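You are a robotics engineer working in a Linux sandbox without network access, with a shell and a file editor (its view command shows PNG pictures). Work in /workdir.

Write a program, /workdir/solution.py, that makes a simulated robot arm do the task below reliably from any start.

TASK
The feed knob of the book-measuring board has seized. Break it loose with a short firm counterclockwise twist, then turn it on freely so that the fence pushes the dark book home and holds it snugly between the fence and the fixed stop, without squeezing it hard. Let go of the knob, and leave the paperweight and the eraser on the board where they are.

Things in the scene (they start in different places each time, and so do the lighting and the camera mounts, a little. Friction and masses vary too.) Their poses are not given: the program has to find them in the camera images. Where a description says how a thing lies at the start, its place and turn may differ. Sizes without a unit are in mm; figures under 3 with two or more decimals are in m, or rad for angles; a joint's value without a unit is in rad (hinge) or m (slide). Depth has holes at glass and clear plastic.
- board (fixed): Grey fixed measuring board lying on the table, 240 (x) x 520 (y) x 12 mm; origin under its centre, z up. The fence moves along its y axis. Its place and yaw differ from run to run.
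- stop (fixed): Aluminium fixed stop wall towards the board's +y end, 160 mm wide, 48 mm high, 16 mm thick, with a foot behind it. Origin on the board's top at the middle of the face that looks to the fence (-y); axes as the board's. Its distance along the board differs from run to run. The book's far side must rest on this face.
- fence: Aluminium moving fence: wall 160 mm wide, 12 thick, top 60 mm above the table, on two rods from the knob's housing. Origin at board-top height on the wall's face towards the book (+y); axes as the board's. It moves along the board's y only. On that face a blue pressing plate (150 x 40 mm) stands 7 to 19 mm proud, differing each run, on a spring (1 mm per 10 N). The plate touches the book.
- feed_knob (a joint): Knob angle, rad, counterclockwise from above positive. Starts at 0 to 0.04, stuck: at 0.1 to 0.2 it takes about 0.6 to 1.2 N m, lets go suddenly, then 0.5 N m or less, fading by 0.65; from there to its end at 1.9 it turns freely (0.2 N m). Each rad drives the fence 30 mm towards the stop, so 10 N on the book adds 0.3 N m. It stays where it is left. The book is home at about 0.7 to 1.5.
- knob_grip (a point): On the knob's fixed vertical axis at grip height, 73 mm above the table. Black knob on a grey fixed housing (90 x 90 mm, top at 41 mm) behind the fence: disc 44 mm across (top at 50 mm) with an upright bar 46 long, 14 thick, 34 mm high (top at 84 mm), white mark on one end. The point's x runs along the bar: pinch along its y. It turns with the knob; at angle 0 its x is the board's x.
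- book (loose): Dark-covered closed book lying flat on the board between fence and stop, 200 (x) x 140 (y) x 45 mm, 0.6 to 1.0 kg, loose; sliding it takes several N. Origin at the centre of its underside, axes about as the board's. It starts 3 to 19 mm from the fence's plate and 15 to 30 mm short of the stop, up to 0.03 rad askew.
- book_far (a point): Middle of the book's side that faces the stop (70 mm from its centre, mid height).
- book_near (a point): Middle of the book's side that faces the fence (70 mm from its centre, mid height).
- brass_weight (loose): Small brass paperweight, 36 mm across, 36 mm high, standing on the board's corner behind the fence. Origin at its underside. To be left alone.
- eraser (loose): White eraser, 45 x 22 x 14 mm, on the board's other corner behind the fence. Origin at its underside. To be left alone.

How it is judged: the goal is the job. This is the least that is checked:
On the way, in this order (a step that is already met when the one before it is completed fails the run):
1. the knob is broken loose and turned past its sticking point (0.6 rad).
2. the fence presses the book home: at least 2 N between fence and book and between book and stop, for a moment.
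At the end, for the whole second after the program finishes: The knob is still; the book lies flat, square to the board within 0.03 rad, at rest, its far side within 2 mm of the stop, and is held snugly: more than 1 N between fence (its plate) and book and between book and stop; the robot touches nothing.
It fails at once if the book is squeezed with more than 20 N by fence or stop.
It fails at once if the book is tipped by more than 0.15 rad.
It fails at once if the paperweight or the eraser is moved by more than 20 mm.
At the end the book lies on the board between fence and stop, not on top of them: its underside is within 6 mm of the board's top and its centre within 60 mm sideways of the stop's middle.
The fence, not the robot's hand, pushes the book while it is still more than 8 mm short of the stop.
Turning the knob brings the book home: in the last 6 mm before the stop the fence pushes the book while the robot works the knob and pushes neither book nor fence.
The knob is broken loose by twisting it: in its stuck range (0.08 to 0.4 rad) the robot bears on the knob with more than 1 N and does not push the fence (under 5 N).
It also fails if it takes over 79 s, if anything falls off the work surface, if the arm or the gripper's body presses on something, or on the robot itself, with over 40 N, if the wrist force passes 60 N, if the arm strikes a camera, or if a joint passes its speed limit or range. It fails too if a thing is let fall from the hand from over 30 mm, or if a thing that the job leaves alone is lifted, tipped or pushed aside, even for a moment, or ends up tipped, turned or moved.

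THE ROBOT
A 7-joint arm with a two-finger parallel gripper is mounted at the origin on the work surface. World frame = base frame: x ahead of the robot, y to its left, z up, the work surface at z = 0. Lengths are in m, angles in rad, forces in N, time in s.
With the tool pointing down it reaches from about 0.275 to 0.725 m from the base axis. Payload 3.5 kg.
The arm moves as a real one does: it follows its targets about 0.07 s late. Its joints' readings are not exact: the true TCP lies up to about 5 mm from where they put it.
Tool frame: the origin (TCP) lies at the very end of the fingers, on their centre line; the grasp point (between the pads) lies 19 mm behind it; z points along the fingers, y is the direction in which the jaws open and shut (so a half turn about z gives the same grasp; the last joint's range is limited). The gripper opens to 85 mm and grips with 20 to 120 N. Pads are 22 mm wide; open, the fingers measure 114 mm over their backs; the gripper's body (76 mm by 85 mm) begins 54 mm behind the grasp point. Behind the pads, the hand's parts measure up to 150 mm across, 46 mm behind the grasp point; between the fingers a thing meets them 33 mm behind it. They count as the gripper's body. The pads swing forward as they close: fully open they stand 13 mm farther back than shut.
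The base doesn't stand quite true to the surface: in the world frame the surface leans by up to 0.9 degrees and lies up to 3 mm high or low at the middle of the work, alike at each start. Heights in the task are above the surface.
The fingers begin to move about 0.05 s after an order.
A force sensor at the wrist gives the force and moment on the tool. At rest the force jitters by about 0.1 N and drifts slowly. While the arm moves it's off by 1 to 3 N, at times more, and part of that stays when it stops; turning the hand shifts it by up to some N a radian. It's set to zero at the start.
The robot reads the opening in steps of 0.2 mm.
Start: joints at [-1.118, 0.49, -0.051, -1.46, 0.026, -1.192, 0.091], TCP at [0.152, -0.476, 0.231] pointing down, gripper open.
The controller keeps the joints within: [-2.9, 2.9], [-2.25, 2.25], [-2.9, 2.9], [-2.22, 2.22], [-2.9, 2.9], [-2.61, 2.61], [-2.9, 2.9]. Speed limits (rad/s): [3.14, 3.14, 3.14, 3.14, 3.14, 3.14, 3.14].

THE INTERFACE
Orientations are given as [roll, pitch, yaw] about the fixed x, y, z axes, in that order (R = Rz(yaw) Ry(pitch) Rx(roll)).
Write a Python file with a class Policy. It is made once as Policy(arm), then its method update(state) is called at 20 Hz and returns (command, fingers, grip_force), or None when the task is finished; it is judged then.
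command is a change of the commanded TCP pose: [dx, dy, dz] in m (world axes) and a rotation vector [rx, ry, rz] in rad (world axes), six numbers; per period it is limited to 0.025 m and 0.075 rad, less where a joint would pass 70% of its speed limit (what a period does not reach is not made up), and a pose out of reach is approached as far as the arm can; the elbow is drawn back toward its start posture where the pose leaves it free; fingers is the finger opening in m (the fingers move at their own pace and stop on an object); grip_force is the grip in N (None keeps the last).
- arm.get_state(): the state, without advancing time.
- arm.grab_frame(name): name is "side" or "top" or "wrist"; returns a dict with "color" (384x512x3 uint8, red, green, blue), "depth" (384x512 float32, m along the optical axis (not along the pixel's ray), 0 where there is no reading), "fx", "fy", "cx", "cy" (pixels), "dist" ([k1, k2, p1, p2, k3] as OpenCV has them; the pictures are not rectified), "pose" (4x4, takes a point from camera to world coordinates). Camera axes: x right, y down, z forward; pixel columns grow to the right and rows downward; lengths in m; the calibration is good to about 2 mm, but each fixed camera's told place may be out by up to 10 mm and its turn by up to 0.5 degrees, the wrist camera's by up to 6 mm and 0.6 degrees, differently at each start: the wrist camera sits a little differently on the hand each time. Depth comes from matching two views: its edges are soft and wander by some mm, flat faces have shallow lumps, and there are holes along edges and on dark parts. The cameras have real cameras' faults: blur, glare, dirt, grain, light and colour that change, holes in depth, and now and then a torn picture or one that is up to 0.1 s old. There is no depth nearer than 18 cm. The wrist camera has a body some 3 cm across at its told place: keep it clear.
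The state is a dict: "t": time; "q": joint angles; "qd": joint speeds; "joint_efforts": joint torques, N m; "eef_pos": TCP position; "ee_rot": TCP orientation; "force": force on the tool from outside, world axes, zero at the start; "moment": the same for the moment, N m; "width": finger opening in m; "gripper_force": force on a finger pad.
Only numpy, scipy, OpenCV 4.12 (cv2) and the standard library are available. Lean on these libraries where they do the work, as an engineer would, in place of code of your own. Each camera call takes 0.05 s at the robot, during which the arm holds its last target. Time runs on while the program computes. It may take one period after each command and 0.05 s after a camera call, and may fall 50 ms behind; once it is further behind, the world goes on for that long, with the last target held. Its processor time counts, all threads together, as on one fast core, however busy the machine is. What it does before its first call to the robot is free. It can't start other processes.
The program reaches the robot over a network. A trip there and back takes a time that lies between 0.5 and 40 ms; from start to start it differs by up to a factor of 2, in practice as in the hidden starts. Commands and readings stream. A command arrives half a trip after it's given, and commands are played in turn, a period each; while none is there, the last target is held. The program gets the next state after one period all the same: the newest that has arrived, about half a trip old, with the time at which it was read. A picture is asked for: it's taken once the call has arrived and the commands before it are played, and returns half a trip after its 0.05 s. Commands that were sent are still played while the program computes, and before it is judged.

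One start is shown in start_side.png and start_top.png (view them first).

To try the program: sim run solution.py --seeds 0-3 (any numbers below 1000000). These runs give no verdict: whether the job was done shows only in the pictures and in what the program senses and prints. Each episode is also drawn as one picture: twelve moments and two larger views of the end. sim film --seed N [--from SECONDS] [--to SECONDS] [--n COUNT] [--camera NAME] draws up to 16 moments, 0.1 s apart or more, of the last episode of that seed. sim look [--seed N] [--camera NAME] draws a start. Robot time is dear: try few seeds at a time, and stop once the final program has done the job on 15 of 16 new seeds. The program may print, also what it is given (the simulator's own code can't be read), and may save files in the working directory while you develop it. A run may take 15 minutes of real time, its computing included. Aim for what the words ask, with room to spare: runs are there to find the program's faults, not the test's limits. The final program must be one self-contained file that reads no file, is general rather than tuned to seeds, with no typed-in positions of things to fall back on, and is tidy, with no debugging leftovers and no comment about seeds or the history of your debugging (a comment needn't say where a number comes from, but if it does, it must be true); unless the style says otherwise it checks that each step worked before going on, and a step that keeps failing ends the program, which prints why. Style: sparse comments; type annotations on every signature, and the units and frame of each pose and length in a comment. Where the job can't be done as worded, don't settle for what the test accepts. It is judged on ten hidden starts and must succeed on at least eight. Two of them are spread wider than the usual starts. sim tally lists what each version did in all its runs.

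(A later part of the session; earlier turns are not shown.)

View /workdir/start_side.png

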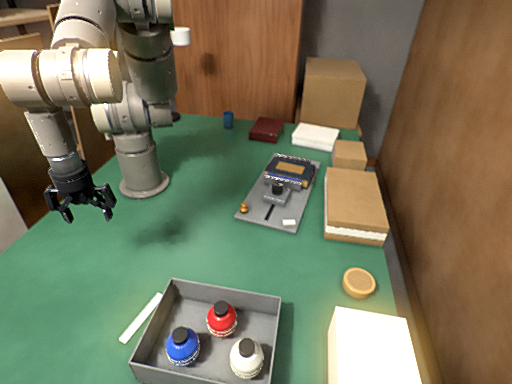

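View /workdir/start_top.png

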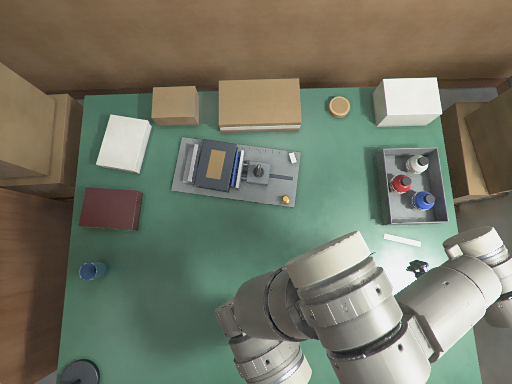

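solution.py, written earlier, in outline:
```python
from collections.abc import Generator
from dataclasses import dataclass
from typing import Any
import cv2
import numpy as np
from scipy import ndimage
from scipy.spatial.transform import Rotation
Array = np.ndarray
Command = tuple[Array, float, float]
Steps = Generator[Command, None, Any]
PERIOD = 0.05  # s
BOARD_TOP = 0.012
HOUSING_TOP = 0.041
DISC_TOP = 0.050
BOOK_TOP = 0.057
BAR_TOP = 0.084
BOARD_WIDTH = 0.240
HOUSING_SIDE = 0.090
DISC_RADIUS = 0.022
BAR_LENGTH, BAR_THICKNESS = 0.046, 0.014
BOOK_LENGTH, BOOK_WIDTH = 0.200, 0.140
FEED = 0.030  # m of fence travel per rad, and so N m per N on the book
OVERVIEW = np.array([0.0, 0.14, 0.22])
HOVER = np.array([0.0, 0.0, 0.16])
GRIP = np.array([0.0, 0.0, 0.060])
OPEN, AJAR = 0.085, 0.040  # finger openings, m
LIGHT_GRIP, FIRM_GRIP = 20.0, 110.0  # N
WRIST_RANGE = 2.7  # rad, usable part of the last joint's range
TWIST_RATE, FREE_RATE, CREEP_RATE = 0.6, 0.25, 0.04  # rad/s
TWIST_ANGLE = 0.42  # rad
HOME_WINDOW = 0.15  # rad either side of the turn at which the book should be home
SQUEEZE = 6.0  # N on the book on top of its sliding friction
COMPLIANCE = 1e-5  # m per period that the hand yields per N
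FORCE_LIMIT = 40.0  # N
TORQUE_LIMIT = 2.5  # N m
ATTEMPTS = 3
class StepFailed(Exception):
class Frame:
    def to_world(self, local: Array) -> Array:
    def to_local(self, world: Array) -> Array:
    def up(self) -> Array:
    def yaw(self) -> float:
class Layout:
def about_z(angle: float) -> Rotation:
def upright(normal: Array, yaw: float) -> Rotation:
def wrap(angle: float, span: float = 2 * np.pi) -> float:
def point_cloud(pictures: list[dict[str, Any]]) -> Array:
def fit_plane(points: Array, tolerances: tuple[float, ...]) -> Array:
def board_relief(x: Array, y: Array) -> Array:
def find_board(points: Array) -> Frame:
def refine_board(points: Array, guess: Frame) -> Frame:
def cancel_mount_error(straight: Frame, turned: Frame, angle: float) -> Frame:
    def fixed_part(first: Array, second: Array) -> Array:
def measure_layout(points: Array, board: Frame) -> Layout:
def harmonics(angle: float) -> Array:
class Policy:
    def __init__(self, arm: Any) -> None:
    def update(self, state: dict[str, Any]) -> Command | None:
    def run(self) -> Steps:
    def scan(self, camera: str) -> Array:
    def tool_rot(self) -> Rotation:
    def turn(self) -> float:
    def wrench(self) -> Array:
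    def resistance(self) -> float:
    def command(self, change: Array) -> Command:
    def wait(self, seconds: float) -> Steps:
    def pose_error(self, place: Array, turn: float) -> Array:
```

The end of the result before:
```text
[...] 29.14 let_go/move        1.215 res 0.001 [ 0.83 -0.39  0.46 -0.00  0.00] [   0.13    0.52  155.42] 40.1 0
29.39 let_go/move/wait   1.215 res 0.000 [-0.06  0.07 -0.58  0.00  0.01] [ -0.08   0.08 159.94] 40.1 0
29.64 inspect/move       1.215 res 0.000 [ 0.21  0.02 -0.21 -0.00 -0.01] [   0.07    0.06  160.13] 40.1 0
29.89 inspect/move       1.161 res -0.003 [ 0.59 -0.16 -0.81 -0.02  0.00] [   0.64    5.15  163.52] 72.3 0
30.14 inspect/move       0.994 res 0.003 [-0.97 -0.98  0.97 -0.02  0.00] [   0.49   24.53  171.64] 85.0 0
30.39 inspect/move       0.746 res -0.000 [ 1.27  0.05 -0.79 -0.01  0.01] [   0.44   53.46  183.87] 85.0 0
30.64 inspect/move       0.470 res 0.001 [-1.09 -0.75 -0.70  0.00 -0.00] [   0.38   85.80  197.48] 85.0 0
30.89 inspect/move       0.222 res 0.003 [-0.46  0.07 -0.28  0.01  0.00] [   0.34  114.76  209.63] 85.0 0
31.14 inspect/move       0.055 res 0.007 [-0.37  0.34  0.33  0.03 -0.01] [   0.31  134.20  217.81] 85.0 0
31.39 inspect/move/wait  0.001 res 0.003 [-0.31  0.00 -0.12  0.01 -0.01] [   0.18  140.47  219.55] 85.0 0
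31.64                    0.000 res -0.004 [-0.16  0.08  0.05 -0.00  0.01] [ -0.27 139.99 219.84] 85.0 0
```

View /workdir/pics/film_7_0.png

```bash
cd /workdir; cat > an2.py <<'E'
import sys,pickle
from solution import *
def prof(pts,b):
    P=b.to_local(pts);m=(abs(P[:,0])<.04)
    im=np.zeros((360,1700,3),np.uint8)
    u=((P[m,1]-.04)*6000).astype(int);v=(410-P[m,2]*6000).astype(int);ok=(u>=0)&(u<1700)&(v>=0)&(v<360);im[v[ok],u[ok]]=255
    for y in np.arange(.05,.33,.01): cv2.line(im,(int((y-.04)*6000),345),(int((y-.04)*6000),359),(0,0,255) if round(y*100)%5 else (0,255,0))
    return im
d=pickle.load(open(f'data/s{sys.argv[1]}.pkl','rb'));F=[f for n,f in d['frames']]
g=Frame(d['board'][0],Rotation.from_matrix(d['board'][1]));ims=[];cs=[]
for fs in (F[3:6],F[-3:]):
    p=point_cloud(fs);b=refine_board(p,g);print(b.origin,b.rot.as_euler('xyz'));ims.append(prof(p,b));cs.append(cv2.resize(fs[0]['color'][...,::-1],(850,638),interpolation=cv2.INTER_CUBIC))
    P=b.to_local(p);t=P[(abs(P[:,2]-.084)<.003)&(np.hypot(P[:,0],P[:,1])<.03),:2];v=np.linalg.eigh(np.cov(t.T))[1][:,1];print('bar',np.arctan(v[1]/v[0]))
for fs in (F[6:9],F[9:12]):
    p=point_cloud(fs);b=refine_board(p,g);print(b.origin,b.rot.as_euler('xyz'))
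    P=b.to_local(p);t=P[(abs(P[:,2]-.084)<.003)&(np.hypot(P[:,0],P[:,1])<.03),:2];v=np.linalg.eigh(np.cov(t.T))[1][:,1];print('bar',np.arctan(v[1]/v[0]))
cv2.imwrite('m.png',np.vstack(ims+[np.hstack(cs)]))
E
python3 an2.py 0
```

View /workdir/m.png

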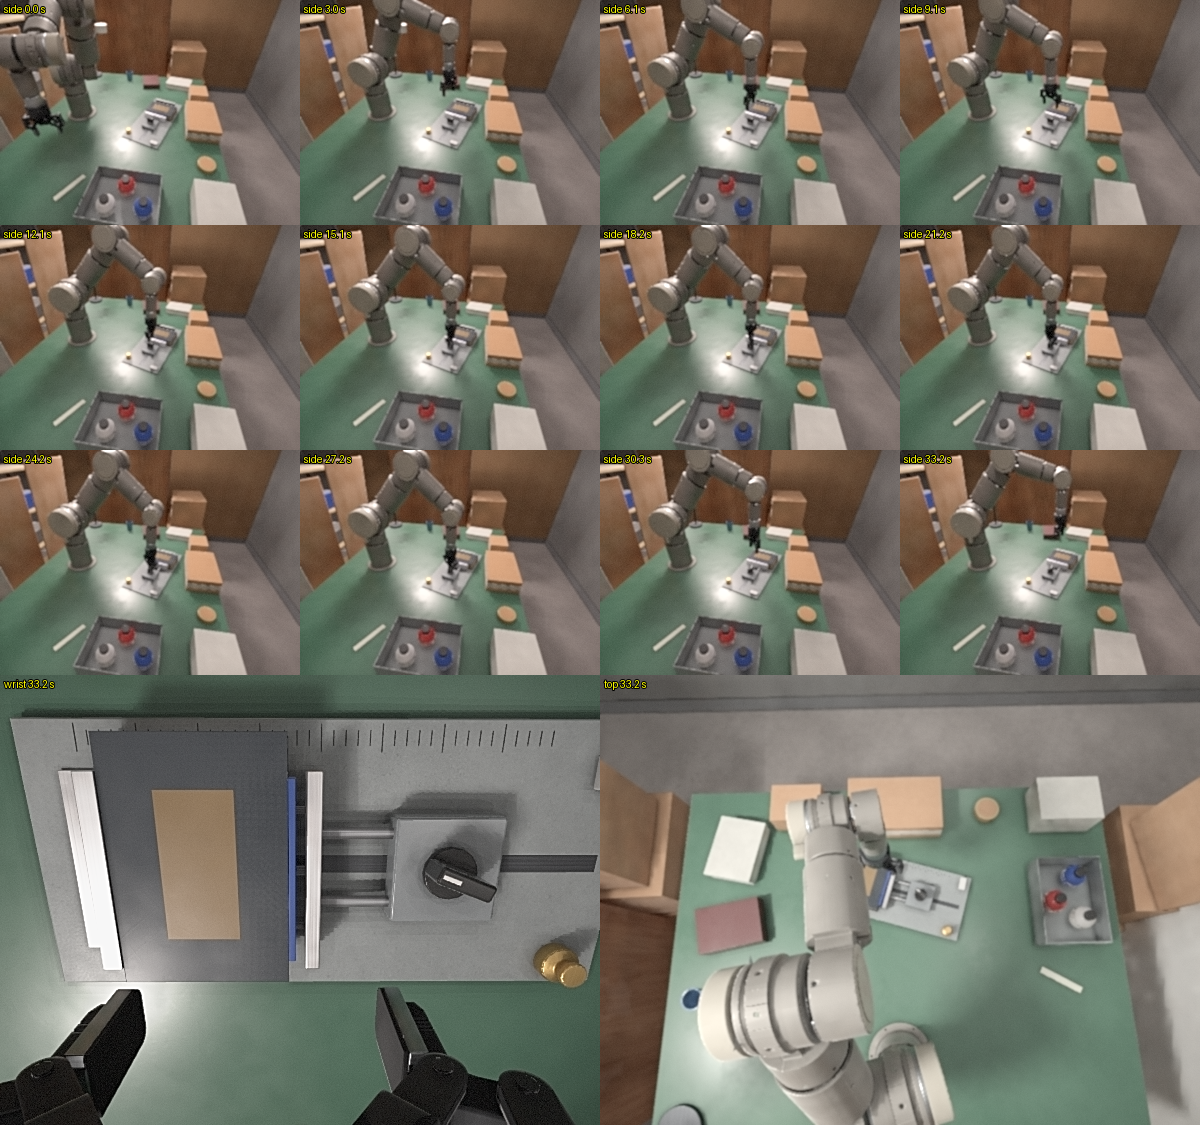

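```text
[ 0.53794897 -0.08042238  0.00747338] [ 0.0056808  -0.01109817 -0.27739307]
bar 0.027823930082819488
[ 0.53761564 -0.07986225  0.00732357] [ 0.00557673 -0.01060142 -0.27349991]
bar 1.1979778414726558
[ 0.53626148 -0.08302575  0.00883157] [ 0.00369805 -0.01120272 -0.27804902]
bar 0.01758416410660878
[ 0.53838678 -0.08643518  0.00892041] [-0.00560439 -0.00558001 -0.28100943]
bar 0.03497357519186544
```

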